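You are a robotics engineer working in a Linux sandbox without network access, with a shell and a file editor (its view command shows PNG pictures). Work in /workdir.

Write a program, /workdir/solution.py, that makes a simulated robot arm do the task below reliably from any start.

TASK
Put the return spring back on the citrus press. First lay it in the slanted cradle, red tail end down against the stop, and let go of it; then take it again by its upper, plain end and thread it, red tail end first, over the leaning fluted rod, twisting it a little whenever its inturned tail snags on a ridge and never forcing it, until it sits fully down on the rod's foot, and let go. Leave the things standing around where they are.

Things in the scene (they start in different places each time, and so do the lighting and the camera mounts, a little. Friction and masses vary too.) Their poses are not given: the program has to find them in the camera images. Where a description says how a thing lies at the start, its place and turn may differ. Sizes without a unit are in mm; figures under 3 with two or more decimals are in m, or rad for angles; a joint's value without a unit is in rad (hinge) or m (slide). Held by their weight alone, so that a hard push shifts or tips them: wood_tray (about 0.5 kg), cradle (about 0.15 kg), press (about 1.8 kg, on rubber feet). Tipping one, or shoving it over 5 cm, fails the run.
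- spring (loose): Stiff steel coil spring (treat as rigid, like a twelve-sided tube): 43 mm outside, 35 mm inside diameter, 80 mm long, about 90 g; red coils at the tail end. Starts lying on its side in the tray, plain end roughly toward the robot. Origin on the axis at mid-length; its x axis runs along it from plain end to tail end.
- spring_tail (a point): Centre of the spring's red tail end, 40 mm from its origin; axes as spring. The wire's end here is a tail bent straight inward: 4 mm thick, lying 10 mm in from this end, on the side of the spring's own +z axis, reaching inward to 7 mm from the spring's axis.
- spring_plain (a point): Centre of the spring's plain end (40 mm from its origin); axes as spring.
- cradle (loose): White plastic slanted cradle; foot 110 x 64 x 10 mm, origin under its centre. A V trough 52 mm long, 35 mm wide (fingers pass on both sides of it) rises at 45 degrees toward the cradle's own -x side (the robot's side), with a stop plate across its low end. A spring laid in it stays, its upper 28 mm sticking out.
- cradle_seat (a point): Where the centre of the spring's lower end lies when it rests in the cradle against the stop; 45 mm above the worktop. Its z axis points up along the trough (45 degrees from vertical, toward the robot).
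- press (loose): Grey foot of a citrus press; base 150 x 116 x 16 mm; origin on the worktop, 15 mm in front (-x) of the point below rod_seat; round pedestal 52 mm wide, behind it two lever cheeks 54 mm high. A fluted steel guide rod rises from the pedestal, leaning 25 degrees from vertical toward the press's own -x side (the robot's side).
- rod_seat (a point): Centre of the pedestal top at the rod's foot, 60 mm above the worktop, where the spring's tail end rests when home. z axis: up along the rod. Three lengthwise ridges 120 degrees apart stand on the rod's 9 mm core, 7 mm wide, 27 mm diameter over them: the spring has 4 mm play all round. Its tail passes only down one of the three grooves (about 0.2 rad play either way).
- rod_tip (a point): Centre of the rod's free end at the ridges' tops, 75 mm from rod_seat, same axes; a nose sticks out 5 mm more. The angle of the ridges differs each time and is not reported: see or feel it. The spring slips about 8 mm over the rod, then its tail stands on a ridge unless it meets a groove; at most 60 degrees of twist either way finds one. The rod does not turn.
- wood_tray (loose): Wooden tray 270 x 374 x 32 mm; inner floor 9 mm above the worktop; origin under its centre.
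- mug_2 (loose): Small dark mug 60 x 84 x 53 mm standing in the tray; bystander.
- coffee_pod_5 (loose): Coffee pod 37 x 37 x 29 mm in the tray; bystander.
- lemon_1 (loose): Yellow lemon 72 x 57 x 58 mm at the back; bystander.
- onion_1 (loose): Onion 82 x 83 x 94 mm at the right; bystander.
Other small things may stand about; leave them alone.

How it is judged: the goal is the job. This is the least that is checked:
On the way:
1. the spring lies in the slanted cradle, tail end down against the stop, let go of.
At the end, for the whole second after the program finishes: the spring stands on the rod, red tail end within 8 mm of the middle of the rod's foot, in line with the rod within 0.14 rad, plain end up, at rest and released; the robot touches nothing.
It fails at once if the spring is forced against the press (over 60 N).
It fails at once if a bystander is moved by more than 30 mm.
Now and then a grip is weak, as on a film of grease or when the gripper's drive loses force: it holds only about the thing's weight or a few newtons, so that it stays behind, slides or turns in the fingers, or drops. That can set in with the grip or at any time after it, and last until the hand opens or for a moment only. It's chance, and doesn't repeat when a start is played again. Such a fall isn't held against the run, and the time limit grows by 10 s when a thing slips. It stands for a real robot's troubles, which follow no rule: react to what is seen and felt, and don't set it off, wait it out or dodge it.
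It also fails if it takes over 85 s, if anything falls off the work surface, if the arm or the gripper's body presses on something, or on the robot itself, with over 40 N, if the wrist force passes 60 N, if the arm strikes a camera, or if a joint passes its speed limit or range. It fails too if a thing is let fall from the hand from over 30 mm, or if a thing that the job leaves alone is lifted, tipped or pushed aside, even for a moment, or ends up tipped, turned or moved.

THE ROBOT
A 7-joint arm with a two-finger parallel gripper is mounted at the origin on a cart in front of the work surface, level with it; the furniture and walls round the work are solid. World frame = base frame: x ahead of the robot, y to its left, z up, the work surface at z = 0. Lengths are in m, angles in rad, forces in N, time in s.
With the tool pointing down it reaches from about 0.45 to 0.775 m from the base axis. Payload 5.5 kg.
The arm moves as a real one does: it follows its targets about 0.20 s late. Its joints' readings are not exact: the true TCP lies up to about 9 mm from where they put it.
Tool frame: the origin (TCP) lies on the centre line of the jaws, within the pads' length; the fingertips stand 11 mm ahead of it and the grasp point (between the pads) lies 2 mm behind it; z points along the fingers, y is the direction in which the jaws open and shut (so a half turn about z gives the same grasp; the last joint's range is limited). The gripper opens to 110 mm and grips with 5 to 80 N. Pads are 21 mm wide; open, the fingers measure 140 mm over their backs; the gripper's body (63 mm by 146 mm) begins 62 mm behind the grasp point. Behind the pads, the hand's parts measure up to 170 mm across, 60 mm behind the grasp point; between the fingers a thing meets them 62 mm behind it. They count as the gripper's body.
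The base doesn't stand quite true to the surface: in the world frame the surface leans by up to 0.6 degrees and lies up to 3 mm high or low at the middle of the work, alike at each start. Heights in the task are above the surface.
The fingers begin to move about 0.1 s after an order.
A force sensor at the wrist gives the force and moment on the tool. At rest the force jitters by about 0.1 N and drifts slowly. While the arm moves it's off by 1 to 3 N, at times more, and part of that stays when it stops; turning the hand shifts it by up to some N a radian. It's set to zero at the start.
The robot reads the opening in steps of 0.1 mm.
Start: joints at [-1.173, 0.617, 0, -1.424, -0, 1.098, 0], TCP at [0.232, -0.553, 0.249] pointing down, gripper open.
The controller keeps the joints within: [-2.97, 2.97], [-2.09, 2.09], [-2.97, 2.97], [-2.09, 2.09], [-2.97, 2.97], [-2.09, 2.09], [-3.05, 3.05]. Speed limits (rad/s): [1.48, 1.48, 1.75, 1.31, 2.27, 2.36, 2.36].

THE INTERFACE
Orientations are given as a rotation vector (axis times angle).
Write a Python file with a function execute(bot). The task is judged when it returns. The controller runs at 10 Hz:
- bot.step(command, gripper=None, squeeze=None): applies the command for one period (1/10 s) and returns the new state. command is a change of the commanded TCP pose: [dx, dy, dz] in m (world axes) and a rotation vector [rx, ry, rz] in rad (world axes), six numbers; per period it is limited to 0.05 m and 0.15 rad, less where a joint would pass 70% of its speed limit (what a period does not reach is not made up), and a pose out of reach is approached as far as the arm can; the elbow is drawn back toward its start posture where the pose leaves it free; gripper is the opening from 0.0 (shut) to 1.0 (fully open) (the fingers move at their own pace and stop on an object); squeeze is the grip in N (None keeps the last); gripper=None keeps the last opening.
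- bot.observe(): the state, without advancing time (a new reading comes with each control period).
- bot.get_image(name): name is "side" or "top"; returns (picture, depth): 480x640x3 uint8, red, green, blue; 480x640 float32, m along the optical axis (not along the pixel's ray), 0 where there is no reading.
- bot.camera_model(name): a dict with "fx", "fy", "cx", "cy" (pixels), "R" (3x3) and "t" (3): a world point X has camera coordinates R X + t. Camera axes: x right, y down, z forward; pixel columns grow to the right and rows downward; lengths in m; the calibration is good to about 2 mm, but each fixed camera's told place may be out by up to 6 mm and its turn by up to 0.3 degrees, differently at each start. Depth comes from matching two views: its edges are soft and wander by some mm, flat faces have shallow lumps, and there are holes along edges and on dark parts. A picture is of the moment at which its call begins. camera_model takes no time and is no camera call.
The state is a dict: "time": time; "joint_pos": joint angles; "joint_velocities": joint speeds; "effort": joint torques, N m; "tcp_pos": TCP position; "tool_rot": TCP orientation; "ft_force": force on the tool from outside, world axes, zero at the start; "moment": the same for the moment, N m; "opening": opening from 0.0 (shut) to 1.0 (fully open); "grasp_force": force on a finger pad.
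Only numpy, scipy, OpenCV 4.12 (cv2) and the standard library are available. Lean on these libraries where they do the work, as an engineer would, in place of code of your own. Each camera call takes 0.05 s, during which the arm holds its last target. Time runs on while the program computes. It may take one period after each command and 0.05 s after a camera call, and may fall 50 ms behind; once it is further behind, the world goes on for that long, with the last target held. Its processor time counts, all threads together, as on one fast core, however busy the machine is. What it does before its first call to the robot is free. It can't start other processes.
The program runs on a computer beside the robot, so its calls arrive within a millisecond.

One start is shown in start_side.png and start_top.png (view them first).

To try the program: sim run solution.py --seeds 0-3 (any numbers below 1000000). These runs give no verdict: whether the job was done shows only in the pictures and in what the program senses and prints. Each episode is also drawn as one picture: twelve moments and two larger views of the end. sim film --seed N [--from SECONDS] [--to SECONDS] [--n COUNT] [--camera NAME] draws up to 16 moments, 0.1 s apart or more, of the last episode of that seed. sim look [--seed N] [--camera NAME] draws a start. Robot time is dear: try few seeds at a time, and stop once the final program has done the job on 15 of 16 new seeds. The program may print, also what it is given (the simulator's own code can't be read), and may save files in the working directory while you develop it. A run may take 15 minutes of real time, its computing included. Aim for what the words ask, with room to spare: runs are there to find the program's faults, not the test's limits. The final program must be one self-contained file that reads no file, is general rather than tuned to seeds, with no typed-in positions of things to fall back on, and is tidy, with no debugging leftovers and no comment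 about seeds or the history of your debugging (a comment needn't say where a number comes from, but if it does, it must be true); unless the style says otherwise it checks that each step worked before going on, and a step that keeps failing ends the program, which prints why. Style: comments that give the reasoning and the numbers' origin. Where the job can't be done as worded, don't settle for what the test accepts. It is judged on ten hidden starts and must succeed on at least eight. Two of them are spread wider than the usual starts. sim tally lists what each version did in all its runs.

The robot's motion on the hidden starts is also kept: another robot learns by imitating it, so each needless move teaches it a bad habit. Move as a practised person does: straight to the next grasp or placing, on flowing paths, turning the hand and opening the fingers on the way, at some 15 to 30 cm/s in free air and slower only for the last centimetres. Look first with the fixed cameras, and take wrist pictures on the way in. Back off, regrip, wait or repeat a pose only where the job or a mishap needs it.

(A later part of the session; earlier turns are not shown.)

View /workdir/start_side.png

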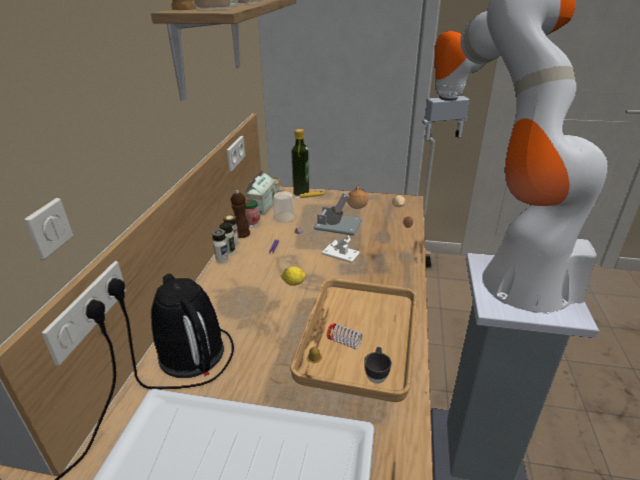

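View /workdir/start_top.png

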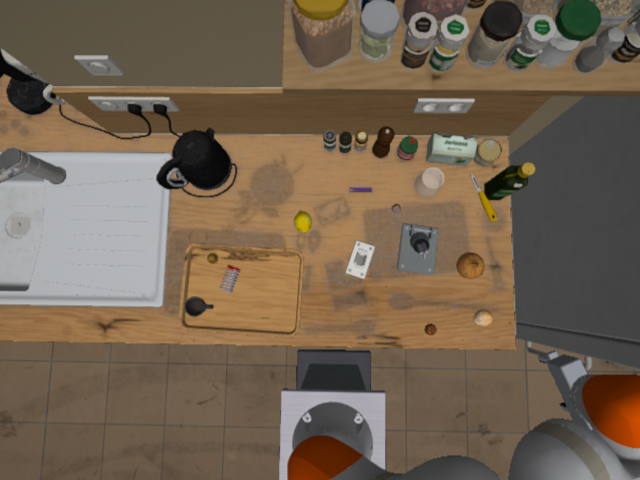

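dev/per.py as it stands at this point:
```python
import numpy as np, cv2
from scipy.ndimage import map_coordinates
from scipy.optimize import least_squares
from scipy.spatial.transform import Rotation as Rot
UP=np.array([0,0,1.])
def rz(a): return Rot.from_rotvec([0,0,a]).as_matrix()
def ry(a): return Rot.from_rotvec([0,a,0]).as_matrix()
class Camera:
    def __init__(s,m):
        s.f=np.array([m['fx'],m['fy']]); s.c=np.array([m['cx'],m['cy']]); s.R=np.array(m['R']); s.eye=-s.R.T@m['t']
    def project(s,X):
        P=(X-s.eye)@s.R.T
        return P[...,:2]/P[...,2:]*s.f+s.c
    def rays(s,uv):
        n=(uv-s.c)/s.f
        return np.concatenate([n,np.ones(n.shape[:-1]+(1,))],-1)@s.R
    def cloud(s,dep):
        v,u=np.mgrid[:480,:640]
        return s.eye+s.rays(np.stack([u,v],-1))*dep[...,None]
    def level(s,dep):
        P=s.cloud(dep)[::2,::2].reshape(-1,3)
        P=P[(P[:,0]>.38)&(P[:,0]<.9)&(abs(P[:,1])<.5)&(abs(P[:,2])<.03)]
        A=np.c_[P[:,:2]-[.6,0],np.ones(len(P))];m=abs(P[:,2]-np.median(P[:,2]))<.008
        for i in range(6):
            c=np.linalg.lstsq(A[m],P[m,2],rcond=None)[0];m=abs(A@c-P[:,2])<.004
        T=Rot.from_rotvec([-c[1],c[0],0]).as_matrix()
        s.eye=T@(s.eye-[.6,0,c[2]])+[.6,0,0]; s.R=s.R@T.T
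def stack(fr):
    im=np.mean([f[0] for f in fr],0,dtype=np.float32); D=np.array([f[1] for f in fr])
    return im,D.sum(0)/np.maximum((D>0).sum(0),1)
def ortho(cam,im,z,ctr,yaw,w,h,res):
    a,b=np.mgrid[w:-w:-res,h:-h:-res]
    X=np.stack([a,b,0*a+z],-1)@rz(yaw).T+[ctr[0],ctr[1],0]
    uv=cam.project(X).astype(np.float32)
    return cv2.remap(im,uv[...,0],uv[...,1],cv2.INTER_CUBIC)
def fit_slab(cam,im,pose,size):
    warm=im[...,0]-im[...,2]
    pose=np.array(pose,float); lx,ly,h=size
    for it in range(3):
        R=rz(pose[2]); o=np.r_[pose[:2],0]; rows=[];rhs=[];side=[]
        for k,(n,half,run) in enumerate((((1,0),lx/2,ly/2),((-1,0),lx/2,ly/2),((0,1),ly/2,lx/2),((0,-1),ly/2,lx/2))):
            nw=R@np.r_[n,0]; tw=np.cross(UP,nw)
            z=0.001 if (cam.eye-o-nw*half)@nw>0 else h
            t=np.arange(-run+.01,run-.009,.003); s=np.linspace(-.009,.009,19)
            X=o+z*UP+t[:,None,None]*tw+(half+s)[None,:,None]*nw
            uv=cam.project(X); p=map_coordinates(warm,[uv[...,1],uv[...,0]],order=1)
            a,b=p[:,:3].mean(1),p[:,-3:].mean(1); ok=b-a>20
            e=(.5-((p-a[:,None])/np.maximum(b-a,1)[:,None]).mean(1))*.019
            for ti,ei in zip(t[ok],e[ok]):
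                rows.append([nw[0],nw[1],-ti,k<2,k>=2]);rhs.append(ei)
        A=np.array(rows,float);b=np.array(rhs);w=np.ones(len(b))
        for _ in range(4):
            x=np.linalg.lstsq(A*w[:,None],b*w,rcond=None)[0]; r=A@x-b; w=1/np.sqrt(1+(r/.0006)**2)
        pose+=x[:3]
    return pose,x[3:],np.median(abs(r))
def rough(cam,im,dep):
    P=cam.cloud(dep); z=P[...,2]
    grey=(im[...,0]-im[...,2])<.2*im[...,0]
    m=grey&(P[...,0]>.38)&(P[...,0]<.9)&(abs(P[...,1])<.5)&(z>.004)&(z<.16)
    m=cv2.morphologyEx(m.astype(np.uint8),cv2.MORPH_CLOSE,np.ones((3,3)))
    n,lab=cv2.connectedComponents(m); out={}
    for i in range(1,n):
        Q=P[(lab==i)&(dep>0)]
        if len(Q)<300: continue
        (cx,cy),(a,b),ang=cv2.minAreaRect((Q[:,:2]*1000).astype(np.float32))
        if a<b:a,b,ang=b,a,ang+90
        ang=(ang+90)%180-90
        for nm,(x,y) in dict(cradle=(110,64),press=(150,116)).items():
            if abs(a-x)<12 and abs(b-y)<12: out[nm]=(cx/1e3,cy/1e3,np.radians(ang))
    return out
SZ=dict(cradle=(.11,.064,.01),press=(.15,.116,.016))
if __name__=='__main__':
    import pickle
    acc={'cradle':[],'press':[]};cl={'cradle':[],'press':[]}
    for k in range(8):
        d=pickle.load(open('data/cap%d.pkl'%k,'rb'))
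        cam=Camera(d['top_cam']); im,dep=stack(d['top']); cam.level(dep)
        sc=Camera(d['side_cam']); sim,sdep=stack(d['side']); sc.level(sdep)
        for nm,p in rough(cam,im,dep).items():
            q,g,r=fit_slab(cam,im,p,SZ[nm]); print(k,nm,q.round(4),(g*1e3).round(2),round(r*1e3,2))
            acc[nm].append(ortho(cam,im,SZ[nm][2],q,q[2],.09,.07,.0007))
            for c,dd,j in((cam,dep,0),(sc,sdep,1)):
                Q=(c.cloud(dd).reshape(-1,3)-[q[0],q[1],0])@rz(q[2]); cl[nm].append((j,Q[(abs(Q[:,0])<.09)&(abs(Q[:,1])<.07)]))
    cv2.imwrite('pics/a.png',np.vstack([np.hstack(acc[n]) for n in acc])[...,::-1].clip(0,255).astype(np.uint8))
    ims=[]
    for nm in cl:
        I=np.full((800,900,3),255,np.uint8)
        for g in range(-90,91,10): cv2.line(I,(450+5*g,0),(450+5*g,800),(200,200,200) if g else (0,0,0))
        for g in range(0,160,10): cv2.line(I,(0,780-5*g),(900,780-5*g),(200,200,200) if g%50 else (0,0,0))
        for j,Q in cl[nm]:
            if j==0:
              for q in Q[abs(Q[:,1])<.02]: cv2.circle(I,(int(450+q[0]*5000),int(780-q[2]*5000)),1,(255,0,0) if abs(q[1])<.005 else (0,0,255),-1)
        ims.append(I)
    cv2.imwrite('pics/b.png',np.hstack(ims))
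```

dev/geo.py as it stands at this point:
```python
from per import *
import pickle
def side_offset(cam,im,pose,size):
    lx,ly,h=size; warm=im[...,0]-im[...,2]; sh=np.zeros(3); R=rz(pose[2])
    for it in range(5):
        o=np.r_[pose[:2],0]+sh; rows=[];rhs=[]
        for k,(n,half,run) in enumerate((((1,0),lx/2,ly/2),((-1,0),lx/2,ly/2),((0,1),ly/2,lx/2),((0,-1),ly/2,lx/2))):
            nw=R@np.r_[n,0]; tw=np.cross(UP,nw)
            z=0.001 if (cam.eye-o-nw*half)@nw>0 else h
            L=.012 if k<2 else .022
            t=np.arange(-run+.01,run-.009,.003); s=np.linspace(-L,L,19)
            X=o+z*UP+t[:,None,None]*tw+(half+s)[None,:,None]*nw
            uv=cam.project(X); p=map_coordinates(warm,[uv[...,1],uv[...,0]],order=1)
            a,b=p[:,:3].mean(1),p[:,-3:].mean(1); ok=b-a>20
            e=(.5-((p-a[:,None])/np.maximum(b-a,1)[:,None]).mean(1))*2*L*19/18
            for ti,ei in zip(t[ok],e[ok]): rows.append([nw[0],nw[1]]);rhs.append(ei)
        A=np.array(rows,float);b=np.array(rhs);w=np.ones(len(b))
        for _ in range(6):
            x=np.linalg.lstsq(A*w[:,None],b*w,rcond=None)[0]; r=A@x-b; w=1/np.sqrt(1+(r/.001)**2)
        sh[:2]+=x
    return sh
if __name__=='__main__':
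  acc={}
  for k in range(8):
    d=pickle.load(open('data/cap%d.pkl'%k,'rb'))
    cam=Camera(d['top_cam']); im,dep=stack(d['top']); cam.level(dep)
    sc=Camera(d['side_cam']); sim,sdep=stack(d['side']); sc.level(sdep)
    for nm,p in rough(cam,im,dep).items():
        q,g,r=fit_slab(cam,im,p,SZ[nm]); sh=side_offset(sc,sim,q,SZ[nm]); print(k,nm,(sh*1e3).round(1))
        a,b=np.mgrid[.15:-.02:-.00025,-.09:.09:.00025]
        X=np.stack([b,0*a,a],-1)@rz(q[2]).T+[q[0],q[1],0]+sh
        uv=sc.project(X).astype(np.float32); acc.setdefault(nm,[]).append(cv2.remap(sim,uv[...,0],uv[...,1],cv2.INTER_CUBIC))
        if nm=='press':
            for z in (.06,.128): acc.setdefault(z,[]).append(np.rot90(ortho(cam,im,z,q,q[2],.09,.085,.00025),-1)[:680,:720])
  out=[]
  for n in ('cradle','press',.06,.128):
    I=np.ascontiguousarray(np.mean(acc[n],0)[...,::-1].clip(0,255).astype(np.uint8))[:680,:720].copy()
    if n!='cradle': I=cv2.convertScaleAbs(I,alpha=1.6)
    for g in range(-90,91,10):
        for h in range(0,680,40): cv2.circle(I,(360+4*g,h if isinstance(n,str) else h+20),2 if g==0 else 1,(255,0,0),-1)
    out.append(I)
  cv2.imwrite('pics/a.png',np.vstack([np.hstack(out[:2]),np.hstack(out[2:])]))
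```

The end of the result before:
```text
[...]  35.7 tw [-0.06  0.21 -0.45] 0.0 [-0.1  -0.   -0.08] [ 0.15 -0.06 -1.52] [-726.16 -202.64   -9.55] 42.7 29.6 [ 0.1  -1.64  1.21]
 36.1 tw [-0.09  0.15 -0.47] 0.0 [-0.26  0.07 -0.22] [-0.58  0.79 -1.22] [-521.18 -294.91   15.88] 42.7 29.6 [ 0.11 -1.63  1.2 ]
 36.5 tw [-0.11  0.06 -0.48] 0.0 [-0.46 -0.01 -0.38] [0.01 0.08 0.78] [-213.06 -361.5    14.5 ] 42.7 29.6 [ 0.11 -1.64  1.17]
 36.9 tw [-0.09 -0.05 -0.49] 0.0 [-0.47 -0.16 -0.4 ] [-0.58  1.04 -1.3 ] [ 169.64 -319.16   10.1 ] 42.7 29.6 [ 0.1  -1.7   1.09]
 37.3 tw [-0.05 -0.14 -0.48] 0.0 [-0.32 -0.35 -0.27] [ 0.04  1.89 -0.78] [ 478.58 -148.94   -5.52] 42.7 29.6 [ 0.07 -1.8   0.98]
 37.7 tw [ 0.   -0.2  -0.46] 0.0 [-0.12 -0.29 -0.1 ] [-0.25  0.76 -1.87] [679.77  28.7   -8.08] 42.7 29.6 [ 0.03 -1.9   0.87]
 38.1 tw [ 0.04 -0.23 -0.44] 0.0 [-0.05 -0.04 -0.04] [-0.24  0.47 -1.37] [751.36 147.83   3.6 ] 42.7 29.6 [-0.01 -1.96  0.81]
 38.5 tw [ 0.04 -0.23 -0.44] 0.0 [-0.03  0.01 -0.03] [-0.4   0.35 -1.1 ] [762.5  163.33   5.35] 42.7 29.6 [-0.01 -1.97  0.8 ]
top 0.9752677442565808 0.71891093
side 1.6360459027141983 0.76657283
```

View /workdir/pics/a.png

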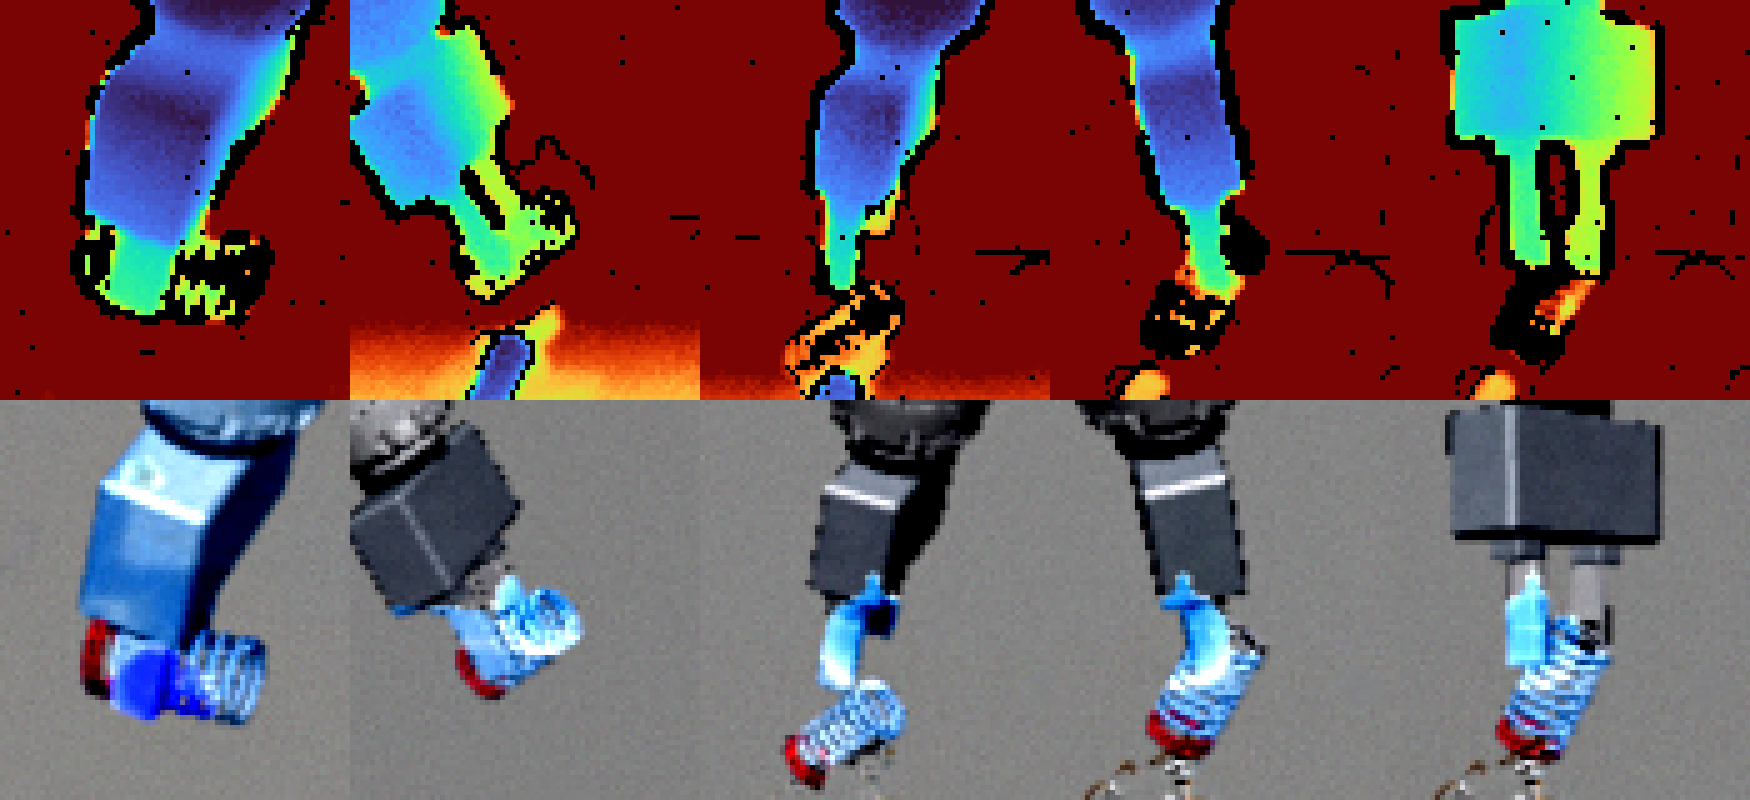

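```bash
cd /workdir; cat > dev/hand.py <<'E'
from per import *
from geo import side_offset
import pickle,glob
np.set_printoptions(precision=1,suppress=True,linewidth=170)
def chain(q):
    R=rz(q[0])@ry(q[1]); s=np.array([0,0,.36]); e=s+R@UP*.42
    R=R@rz(q[2])@ry(-q[3]); return s,e,e+R@UP*.4
def faces(cam,c,R,h):
    out=[]
    for k in range(3):
        s=np.sign((cam.eye-c)@R[:,k]); i,j=(k+1)%3,(k+2)%3
        if s*(cam.eye-c)@R[:,k]<=h[k]: continue
        out.append((k,cam.project(c+s*h[k]*R[:,k]+np.array([[1,1],[1,-1],[-1,-1],[-1,1]])@np.array([h[i]*R[:,i],h[j]*R[:,j]]))))
    return out
def cover(poly,uv,sig=.42):
    e=np.roll(poly,-1,0)-poly; n=np.c_[e[:,1],-e[:,0]]/(np.linalg.norm(e,axis=1)[:,None]+1e-9)
    if (poly.mean(0)-poly[0])@n[0]<0: n=-n
    d=uv@n.T-(poly*n).sum(1); S=.5+.5*np.tanh(d/(2*sig))
    return np.maximum(S[:,0]+S[:,2]-1,0)*np.maximum(S[:,1]+S[:,3]-1,0)
def boxes(G,gap):
    B=[(0,np.array([0,0,(G[2]+G[3])/2]),np.array([G[0],G[1],(G[3]-G[2])/2]))]
    for s in(-1,1):
        B.append((1,np.array([0,s*(gap/2+(G[5]+G[6])/2),(G[3]+.011)/2]),np.array([G[4],(G[6]-G[5])/2,(.011-G[3])/2])))
    return B
G0=np.array([.025,.073,-.142,-.07,.0105,.002,.014])
def arm_mask(cam,st,p,R,G):
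    m=np.zeros((480,640),np.uint8); s,e,w=chain(st['joint_pos']); w=w+p-st['tcp_pos']
    a=np.linspace(0,6.283,16); ring=np.c_[np.cos(a),np.sin(a),0*a]
    pts=np.vstack([ring*.045+[0,0,G[2]],ring*.06+[0,0,G[2]-.03],ring*.07+[0,0,-.27]])@R.T+p
    cv2.fillConvexPoly(m,cv2.convexHull(cam.project(pts).round().astype(np.int32)),1)
    for A,B,r in((w,e,.095),(e,s,.1)):
        for t in np.linspace(0,1,10):
            X=A+t*(B-A); cv2.circle(m,tuple(cam.project(X).round().astype(int)),int(r*447/((X-cam.eye)@cam.R[2])),1,-1)
    return m>0
def pixels(cam,st,p,R,G,pad=3):
    m=np.zeros((480,640),np.uint8)
    for _,c,h in boxes(G,st['opening']*.11):
        for k,f in faces(cam,p+R@c,R,h): cv2.fillConvexPoly(m,f.round().astype(np.int32),1)
    m=cv2.dilate(m,np.ones((2*pad+1,)*2))>0
    v,u=np.nonzero(m&~arm_mask(cam,st,p,R,G)); return np.c_[u,v]
def resid(cam,uv,I,B,p,R,G,gap,full=False):
    W=np.zeros((len(uv),6)); bx=boxes(G,gap)
    order=sorted(bx[1:],key=lambda b:-np.linalg.norm(p+R@b[1]-cam.eye))+[bx[0]]
    for mat,c,h in order:
        w=np.zeros_like(W)
        for k,f in faces(cam,p+R@c,R,h): w[:,mat*3+k]=cover(f,uv)
        W=W*(1-w.sum(1,keepdims=True))+w
    Y=I-B*(1-W.sum(1,keepdims=True))
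    wt=np.ones(len(uv))
    for _ in range(3):
        A=W*wt[:,None]; C=np.linalg.solve(A.T@W+.01*np.eye(6),A.T@Y+1.2); r=Y-W@C; wt=1/(1+(r**2).mean(1)/100)
    return (r,I-r) if full else r
def load(nm):
    D=pickle.load(open(nm+'/main.pkl','rb')); C={};Bg={}
    for n in('top','side'):
        C[n]=Camera(D[n+'_cam']); im,dep=stack(D[n]); C[n].level(dep); Bg[n]=im
    sh=side_offset(C['side'],Bg['side'],D['o']['cradle'],SZ['cradle']); sh2=side_offset(C['side'],Bg['side'],D['o']['press'],SZ['press'])
    C['side'].eye-=(sh+sh2+[0,.0065,0])/2
    return D,C,Bg,[pickle.load(open(f,'rb')) for f in sorted(glob.glob(nm+'/s*.pkl'))]
def depth_res(cam,dep,p,R,G):
    P=(cam.cloud(dep)-p)@R; c,h=boxes(G,0)[0][1:]; q=abs(P-c)-h
    return P,q
def fit(C,Bg,s,G,e,pads=(5,3)):
    st=s['st']; R=Rot.from_rotvec(st['tool_rot']).as_matrix()
    for pad in pads:
        V=[]
        for n in C:
            uv=pixels(C[n],st,st['tcp_pos']+e,R,G,pad); V.append((C[n],uv,s[n][0][0][uv[:,1],uv[:,0]].astype(float),Bg[n][uv[:,1],uv[:,0]]))
        f=lambda e,G=G:np.concatenate([resid(*v,st['tcp_pos']+e,R,G,st['opening']*.11).ravel() for v in V])
        o=least_squares(lambda x:f(x/1e3),e*1e3,loss='cauchy',f_scale=15,max_nfev=15); e=o.x/1e3
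    return e,f,V,np.sqrt(np.diag(np.linalg.inv(o.jac.T@o.jac)))*15
if __name__=='__main__':
    G=G0.copy(); data=[load(n) for n in sorted(glob.glob('data/h*'))]; E={}
    for it in range(3):
        H=0;g=0; pics=[]
        for a,(D,C,Bg,S) in enumerate(data):
            e=np.zeros(3)
            for b,s in enumerate(S):
                e,f,V,sd=fit(C,Bg,s,G,E.get((a,b),e)); E[a,b]=e
                r=f(e); w=1/np.sqrt(1+(r/15)**2)
                J=np.array([(f(e+d[:3],G+d[3:])-r)/1e-4 for d in np.eye(10)*1e-4]).T*w[:,None]
                Hh=J.T@J; gg=J.T@(r*w); K=Hh[3:,:3]@np.linalg.inv(Hh[:3,:3]); H=H+Hh[3:,3:]-K@Hh[:3,3:]; g=g+gg[3:]-K@gg[:3]
                if it==2:
                    st=s['st']; R=Rot.from_rotvec(st['tool_rot']).as_matrix(); dd=[]
                    for n in C:
                        P,q=depth_res(C[n],stack(s[n])[1],st['tcp_pos']+e,R,G); k=1 if n=='side' else 2
                        m=(abs(q[...,k])<.012)&(np.delete(q,k,-1)<-.008).all(-1); dd.append(np.median(q[...,k][m])*1e3 if m.sum()>10 else np.nan)
                    print(a,s['tag'],e*1e3,sd.round(2)*10,len(V[0][1]),np.array(dd))
                    if a==0 and b in(0,4,7,10,11,12):
                        col=[]
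                        for v in V:
                            rr,M=resid(*v,st['tcp_pos']+e,R,G,st['opening']*.11,True); n='top' if v[0] is C['top'] else 'side'
                            I=s[n][0][0].copy(); J=I//3; J[v[1][:,1],v[1][:,0]]=M.clip(0,255); u,vv=v[0].project(st['tcp_pos']-R[:,2]*.06).astype(int)
                            col+=[cv2.resize(x[vv-38:vv+38,u-35:u+35,::-1],None,fx=4,fy=4,interpolation=0) for x in(I,J)]
                        pics.append(np.vstack(col))
        G-=np.linalg.solve(H,g)*1.3; print(G*1e3)
    cv2.imwrite('pics/a.png',np.hstack(pics))
E
time OMP_NUM_THREADS=1 python3 dev/hand.py
```

View /workdir/pics/a.png

```text
[  24.2   72.5 -138.5  -68.4   10.7    1.9   14.4]
[  23.8   72.3 -136.1  -66.9   10.8    1.6   14.4]
0 pre [-2.5 13.1  2.9] [ 1.1 11.1  6.9] 34 [nan 2.7]
0 at [-2.2 13.3  2.3] [1.  5.9 4.3] 65 [nan 3.4]
0 closed [-2.2 13.5  2.3] [1.1 5.8 4.3] 61 [nan  3.]
0 lift [-2.7 14.1  4. ] [0.9 5.3 3. ] 42 [nan 3.3]
0 cradle [-7.4 32.7 14.6] [ 7.3 31.  16.4] 0 [nan nan]
0 lay [-6.4 29.5 13.1] [ 8.2 35.  19.5] 0 [  nan -11.3]
0 open [-5.2 24.8 10.5] [ 8.1 34.2 19.2] 0 [ nan -9.2]
0 above [-3.6 29.2 12. ] [ 5.7 35.  16.8] 0 [ -4.8 -10.3]
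0 at2 [-4.3 35.1 15.6] [ 6.5 38.9 20.3] 0 [-4.8  nan]
0 closed2 [-5.2 40.4 18.3] [ 6.4 38.3 20.1] 0 [-5. nan]
0 rod [-3.1 34.3 13.1] [ 3.3 54.9 20.5] 2 [-5.7  nan]
0 tw [ 0.1 14.4  6.9] [1.1 1.2 1.5] 1675 [1.4 0.5]
0 tw [-0.6 11.9  6. ] [0.9 2.2 1.5] 590 [nan 2.2]
1 pre [-1.6  2.5 -2.3] [0.8 1.4 1.3] 257 [nan 0.8]
1 at [-0.5  2.6 -2.3] [0.9 1.5 1.5] 251 [nan 0.2]
1 closed [-0.6  2.8 -2.3] [0.9 1.4 1.5] 258 [ nan -0.7]
1 lift [-3.   3.  -2.6] [0.7 1.2 1. ] 328 [nan 1.7]
1 cradle [-1.5  1.6  5.4] [ 8.1 32.2 16. ] 0 [ 3.5 -0.2]
1 lay [-2.1  8.5  9.1] [ 7.4 29.5 14.9] 0 [ 0.7 -6.1]
1 open [-3.4 13.1 11.4] [ 6.6 26.5 13.4] 0 [ -0.  -10.5]
1 above [  6.9 -27.   -8.5] [ 6.8 31.4 13.8] 7 [nan nan]
1 at2 [  7.  -25.1  -8.8] [ 5.5 26.2 12.7] 1 [nan nan]
1 closed2 [  6.7 -24.1  -8.4] [ 5.6 27.3 13.3] 1 [nan nan]
1 rod [  3.9 -49.2 -14.2] [2.1 5.2 2.4] 78 [nan nan]
1 tw [4.3 0.4 5.8] [1.1 1.6 1.7] 1724 [ 2.5 -1.8]
1 tw [-0.3 -6.9  0.2] [1.1 2.  1.3] 468 [nan 5.5]
2 pre [ 5.7 -1.2 -4.8] [0.9 2.2 2.4] 200 [-3.5 10.1]
2 at [ 5.4 -0.2 -5.5] [1.  2.1 2.8] 193 [nan 9.1]
2 closed [ 5.4  0.3 -5.3] [1.2 2.1 3. ] 193 [nan 8.2]
2 lift [ 5.4 -1.3 -3.9] [1.  1.8 2.3] 234 [ nan 10.5]
2 cradle [ 3.8 20.   8.5] [ 6.8 59.3 28.2] 0 [ 5.7 -9.4]
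2 lay [6.  4.1 1.6] [ 6.5 59.3 29.4] 0 [nan 4.3]
2 open [5.7 5.7 2. ] [ 5.6 50.7 25. ] 0 [8.4 2.4]
2 above [10.9 -6.4 -2.1] [1.4 2.2 3. ] 230 [ 9.9 11. ]
2 at2 [10.7 -5.9 -2.5] [1.4 2.4 3.3] 218 [ 9.8 10.5]
2 closed2 [10.7 -6.1 -2.4] [1.3 2.4 3.4] 229 [ 9.8 11. ]
2 rod [ 3.7 41.  15. ] [ 4.8 57.2 24. ] 0 [-7.7  nan]
2 tw [6.8 8.  1.6] [1.2 2.1 1.7] 1278 [6.7 2.7]
2 tw [8.2 6.7 4.6] [0.6 0.8 1. ] 804 [ 3.2 -0.4]
[  23.7   72.3 -134.7  -65.9   10.8    1.4   14.5]

real	0m23.939s
user	0m23.019s
sys	0m0.691s
```

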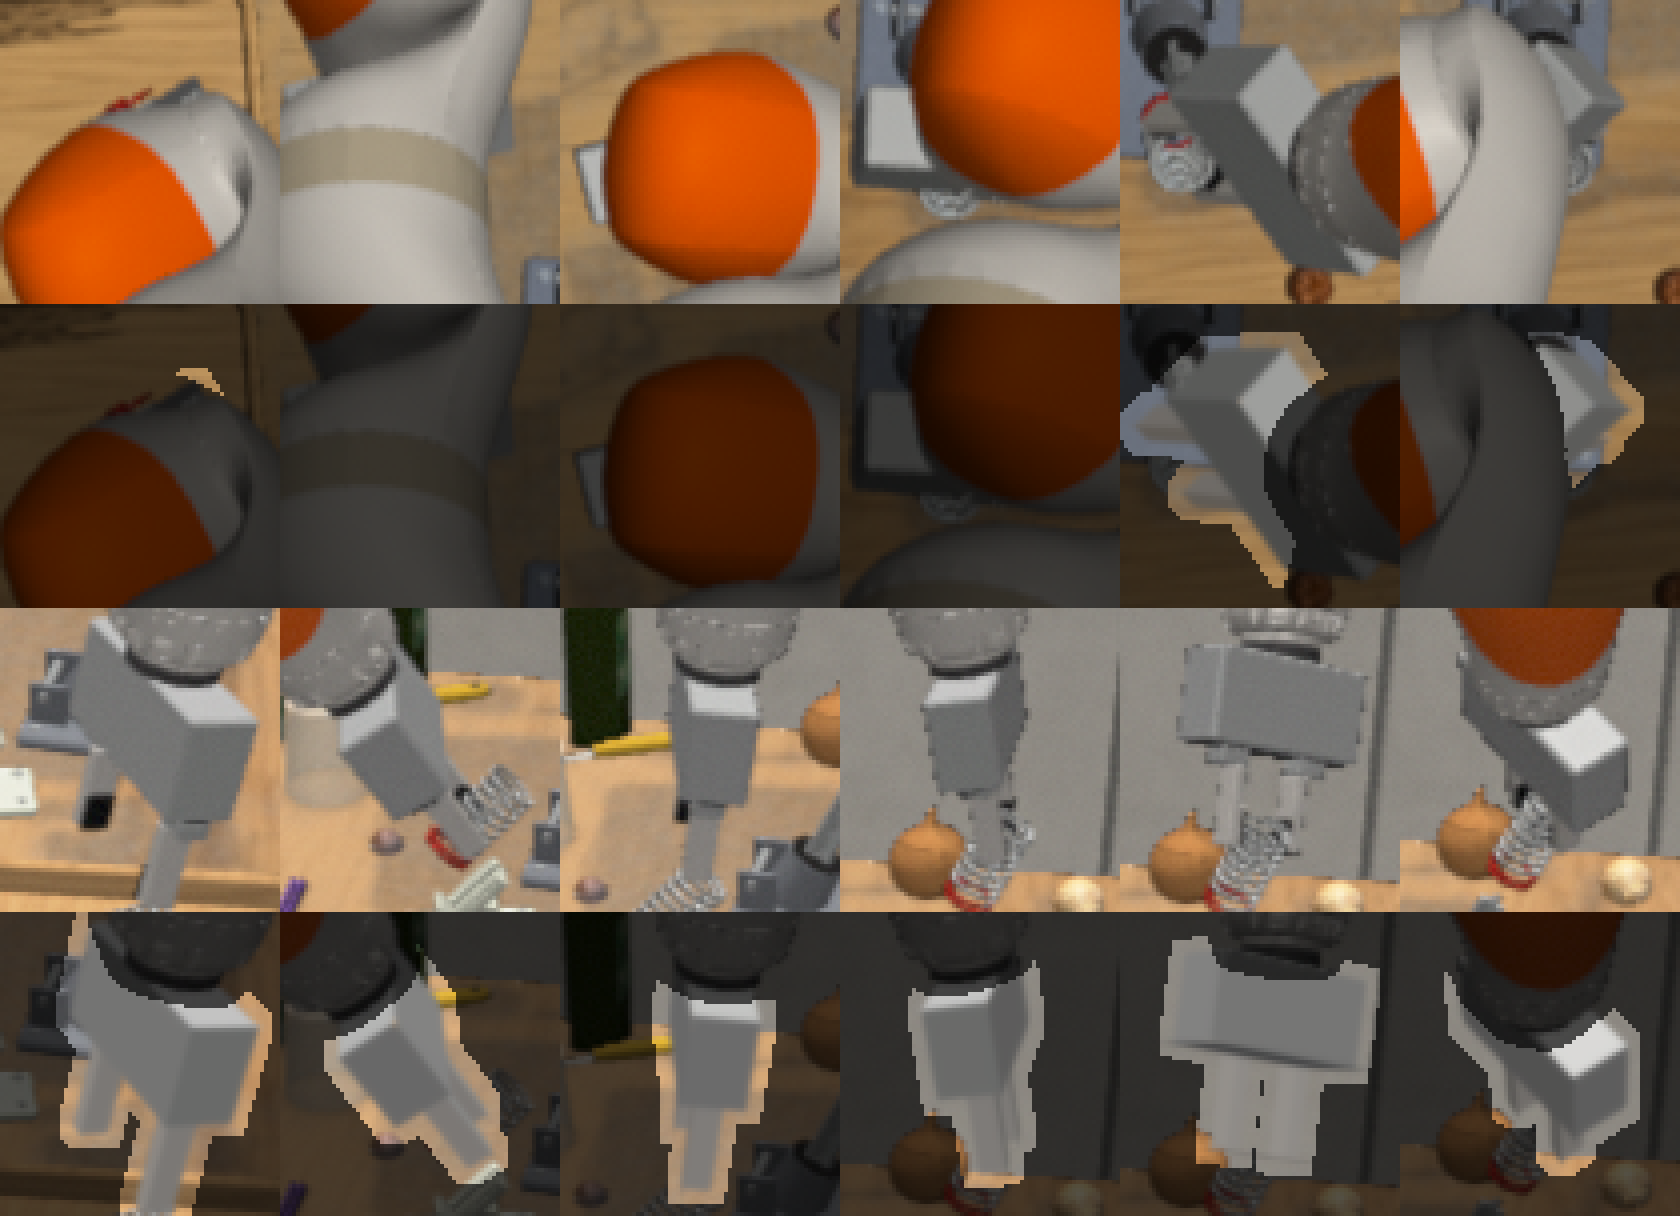

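```bash
cd /workdir; python3 - <<'E'
import re
s=open('dev/per.py').read()
a=s.index('    def level'); b=s.index('        A=np.c_[P[:,:2]-[.6,0]')
s=s[:a]+'''    def level(s,dep,top=None):
        P=s.cloud(dep)
        if top is None:
            from scipy.ndimage import binary_fill_holes
            z=cv2.medianBlur(P[...,2].astype(np.float32),3); ws=(P[...,0]>.3)&(P[...,0]<.85)&(abs(P[...,1])<.5)&(abs(z)<.03)
            z0=np.percentile(z[ws],30)
            s.bare=cv2.dilate(binary_fill_holes(z>z0+.014).astype(np.uint8),np.ones((11,11)))==0
            top=s
        P=P[::2,::2].reshape(-1,3)
        P=P[(P[:,0]>.32)&(P[:,0]<.85)&(abs(P[:,1])<.5)&(abs(P[:,2])<.03)]
        uv=top.project(P).round().astype(int); P=P[top.bare[uv[:,1],uv[:,0]]]
'''+s[b:]
s=s.replace("        T=Rot.from_rotvec([-c[1]","        s.coef=c*1e3\n        T=Rot.from_rotvec([-c[1]")
open('dev/per.py','w').write(s)
s=open('dev/geo.py').read().replace('sc.level(sdep)','sc.level(sdep,cam); print(cam.coef.round(1),sc.coef.round(1))')
open('dev/geo.py','w').write(s)
s=open('dev/hand.py').read()
s=s.replace("C[n].level(dep)","C[n].level(dep,C['top'] if n=='side' else None)")
s=s.replace("G0=np.array([.025,.073,-.142,-.07,.0105,.002,.014])","G0=np.array([.0237,.0723,-.133,-.065,.0108,.001,.0145])")
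s=s.replace("def pixels(cam,st,p,R,G,pad=3):","def pixels(cam,st,p,R,G,pad,dep):")
s=s.replace("    v,u=np.nonzero(m&~arm_mask(cam,st,p,R,G)); return np.c_[u,v]","""    Q=(cam.cloud(dep)-p)@R
    arm=(dep>0)&(Q[...,2]<G[2]-.012)&(dep<(p-cam.eye)@cam.R[2])
    arm=cv2.dilate(arm.astype(np.uint8),np.ones((5,5)))>0
    v,u=np.nonzero(m&~arm); return np.c_[u,v]""")
s=s.replace("G,pad); V.append","G,pad,s[n][0][1]); V.append")
s=s.replace("        o=least_squares(lambda x:f(x/1e3),","        e0=e*1e3; o=least_squares(lambda x:np.r_[f(x/1e3),(x-e0)*5],")
s=s.replace("print(a,s['tag']","print(a,s['tag'].ljust(7)")
open('dev/hand.py','w').write(s)
E
python3 dev/geo.py; time OMP_NUM_THREADS=1 python3 dev/hand.py
```

View /workdir/pics/a.png

```text
[ 0.9 -0.4 -0.7] [ 2.6 -1.9  1.6]
0 cradle [-0.5  3.9  0. ]
0 press [ 0.4 -4.6  0. ]
[1.9 3.9 0.9] [ -2.4   5.6 -11.7]
1 press [-2.6 -7.6  0. ]
1 cradle [-5.1 -1.   0. ]
[ 4.   5.3 -1.8] [ 7.5  8.4 -8.9]
2 press [ 5.5 -2.   0. ]
2 cradle [4.  4.2 0. ]
[ 0.3  7.7 -1.9] [ 1.   2.7 -5.4]
3 cradle [  4.4 -15.8   0. ]
3 press [  3.6 -21.8   0. ]
[ 4.6  0.8 -4.2] [ 5.9  4.1 -1.2]
4 press [-0.9 -2.9  0. ]
4 cradle [-1.2  5.   0. ]
[  1.9   5.2 -11.3] [-0.6  5.2 -7.7]
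5 press [  9.4 -17.2   0. ]
5 cradle [ 6.9 -9.7  0. ]
[ 2.8  3.8 -6.8] [ 3.1  6.  -5.8]
6 press [ 3.9 -7.7  0. ]
6 cradle [ 2.  -3.7  0. ]
[ 5.1  2.6 -3.1] [ 2.8  4.6 -3.4]
7 press [ 3.1 -0.4  0. ]
7 cradle [0.9 4.6 0. ]
[  23.7   72.4 -134.4  -65.3   10.8    1.7   14.5]
[  23.7   72.5 -134.7  -65.4   10.8    2.    14.4]
0 pre     [-2.8 14.6  5.2] [0.9 3.9 2.6] 141 [nan 1.2]
0 at      [-2.5 14.6  4.5] [0.9 4.5 3.3] 146 [nan  2.]
0 closed  [-2.5 14.8  4.6] [1.  3.9 2.9] 145 [nan 1.6]
0 lift    [-3.2 15.1  6. ] [0.8 3.1 1.9] 153 [nan 2.1]
0 cradle  [-2.6 13.8  5.9] [1.7 5.3 3.2] 170 [nan 2.1]
0 lay     [-2.2 13.5  5.4] [1.7 4.7 3.1] 178 [nan 2.2]
0 open    [-2.  13.2  5.3] [1.7 4.4 3. ] 213 [nan  2.]
0 above   [-1.4 13.7  6. ] [1.  1.7 1.6] 171 [nan  3.]
0 at2     [-1.  13.4  5.8] [1.  1.3 1.5] 190 [nan 2.3]
0 closed2 [-1.1 13.5  5.7] [1.1 1.4 1.6] 163 [nan 1.7]
0 rod     [-1.  12.8  6.2] [0.8 0.9 1.5] 662 [1.8 3.6]
0 tw      [ 0.2 13.6  7.8] [1.  1.1 1.4] 2064 [1.5 0.2]
0 tw      [-1.  12.5  7.3] [0.9 2.6 1.5] 472 [nan 1.9]
1 pre     [0.8 1.8 5.3] [0.6 1.4 1.3] 157 [nan 0.7]
1 at      [0.8 2.  4.8] [0.6 1.4 1.5] 178 [nan 0.8]
1 closed  [0.6 2.5 5. ] [0.6 1.5 1.5] 154 [ nan -0.4]
1 lift    [0.4 2.  5.4] [0.6 1.1 1. ] 198 [nan 1.1]
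1 cradle  [2.7 0.1 6.8] [1.1 1.2 1.5] 316 [1.3 0.3]
1 lay     [3.1 0.2 6.5] [1.1 1.3 1.5] 297 [0.9 1.3]
1 open    [3.1 0.1 6.5] [1.1 1.4 1.6] 296 [1.4 0.3]
1 above   [3.8 0.6 6.4] [1.  0.9 1.1] 168 [nan 2.8]
1 at2     [3.9 0.6 6.3] [0.9 1.  1.2] 161 [ nan -0.9]
1 closed2 [3.9 0.6 6.3] [0.9 1.  1.2] 178 [ nan -0.4]
1 rod     [ 4.  -0.8  6.5] [0.8 0.8 1.3] 712 [2.2 1.2]
1 tw      [ 5.4 -0.1  9.2] [1.  1.5 1.7] 2164 [ 0.8 -0.1]
1 tw      [ 4.1 -1.1  7.6] [0.9 2.5 1.4] 338 [nan 1.8]
2 pre     [ 5.4 -0.8 -3.8] [0.8 1.8 2. ] 255 [-4.2  9.5]
2 at      [ 5.   0.  -3.8] [0.9 1.8 2.6] 242 [nan 8.7]
2 closed  [ 4.8  0.4 -3.5] [1.  1.9 2.6] 233 [nan 7.9]
2 lift    [ 5.1 -1.1 -2.9] [0.9 1.4 1.9] 283 [ nan 10.1]
2 cradle  [6.5 6.7 4. ] [2.  2.6 3. ] 219 [8.2 1.9]
2 lay     [7.1 6.6 4.9] [2.2 2.5 3.6] 228 [6.9 1.9]
2 open    [6.9 6.6 4.4] [2.1 2.9 3.7] 208 [7.1 1.1]
2 above   [9.8 5.8 4.4] [0.9 1.2 2.8] 467 [4.5 2.4]
2 at2     [10.   5.5  3.8] [0.9 1.3 2.8] 433 [4.8 0.4]
2 closed2 [9.9 5.6 4.2] [0.9 1.3 3.2] 450 [5.1 1.7]
2 rod     [7.1 7.1 2.7] [0.8 1.4 3.1] 440 [6.8 1.6]
2 tw      [6.9 7.3 7.2] [1.1 1.8 1.1] 1697 [2.8 0.8]
2 tw      [7.9 7.1 5.5] [0.6 1.1 1. ] 662 [ 3.5 -0.6]
[  23.7   72.5 -134.8  -65.4   10.8    2.2   14.3]

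real	0m26.006s
user	0m23.871s
sys	0m2.088s
```

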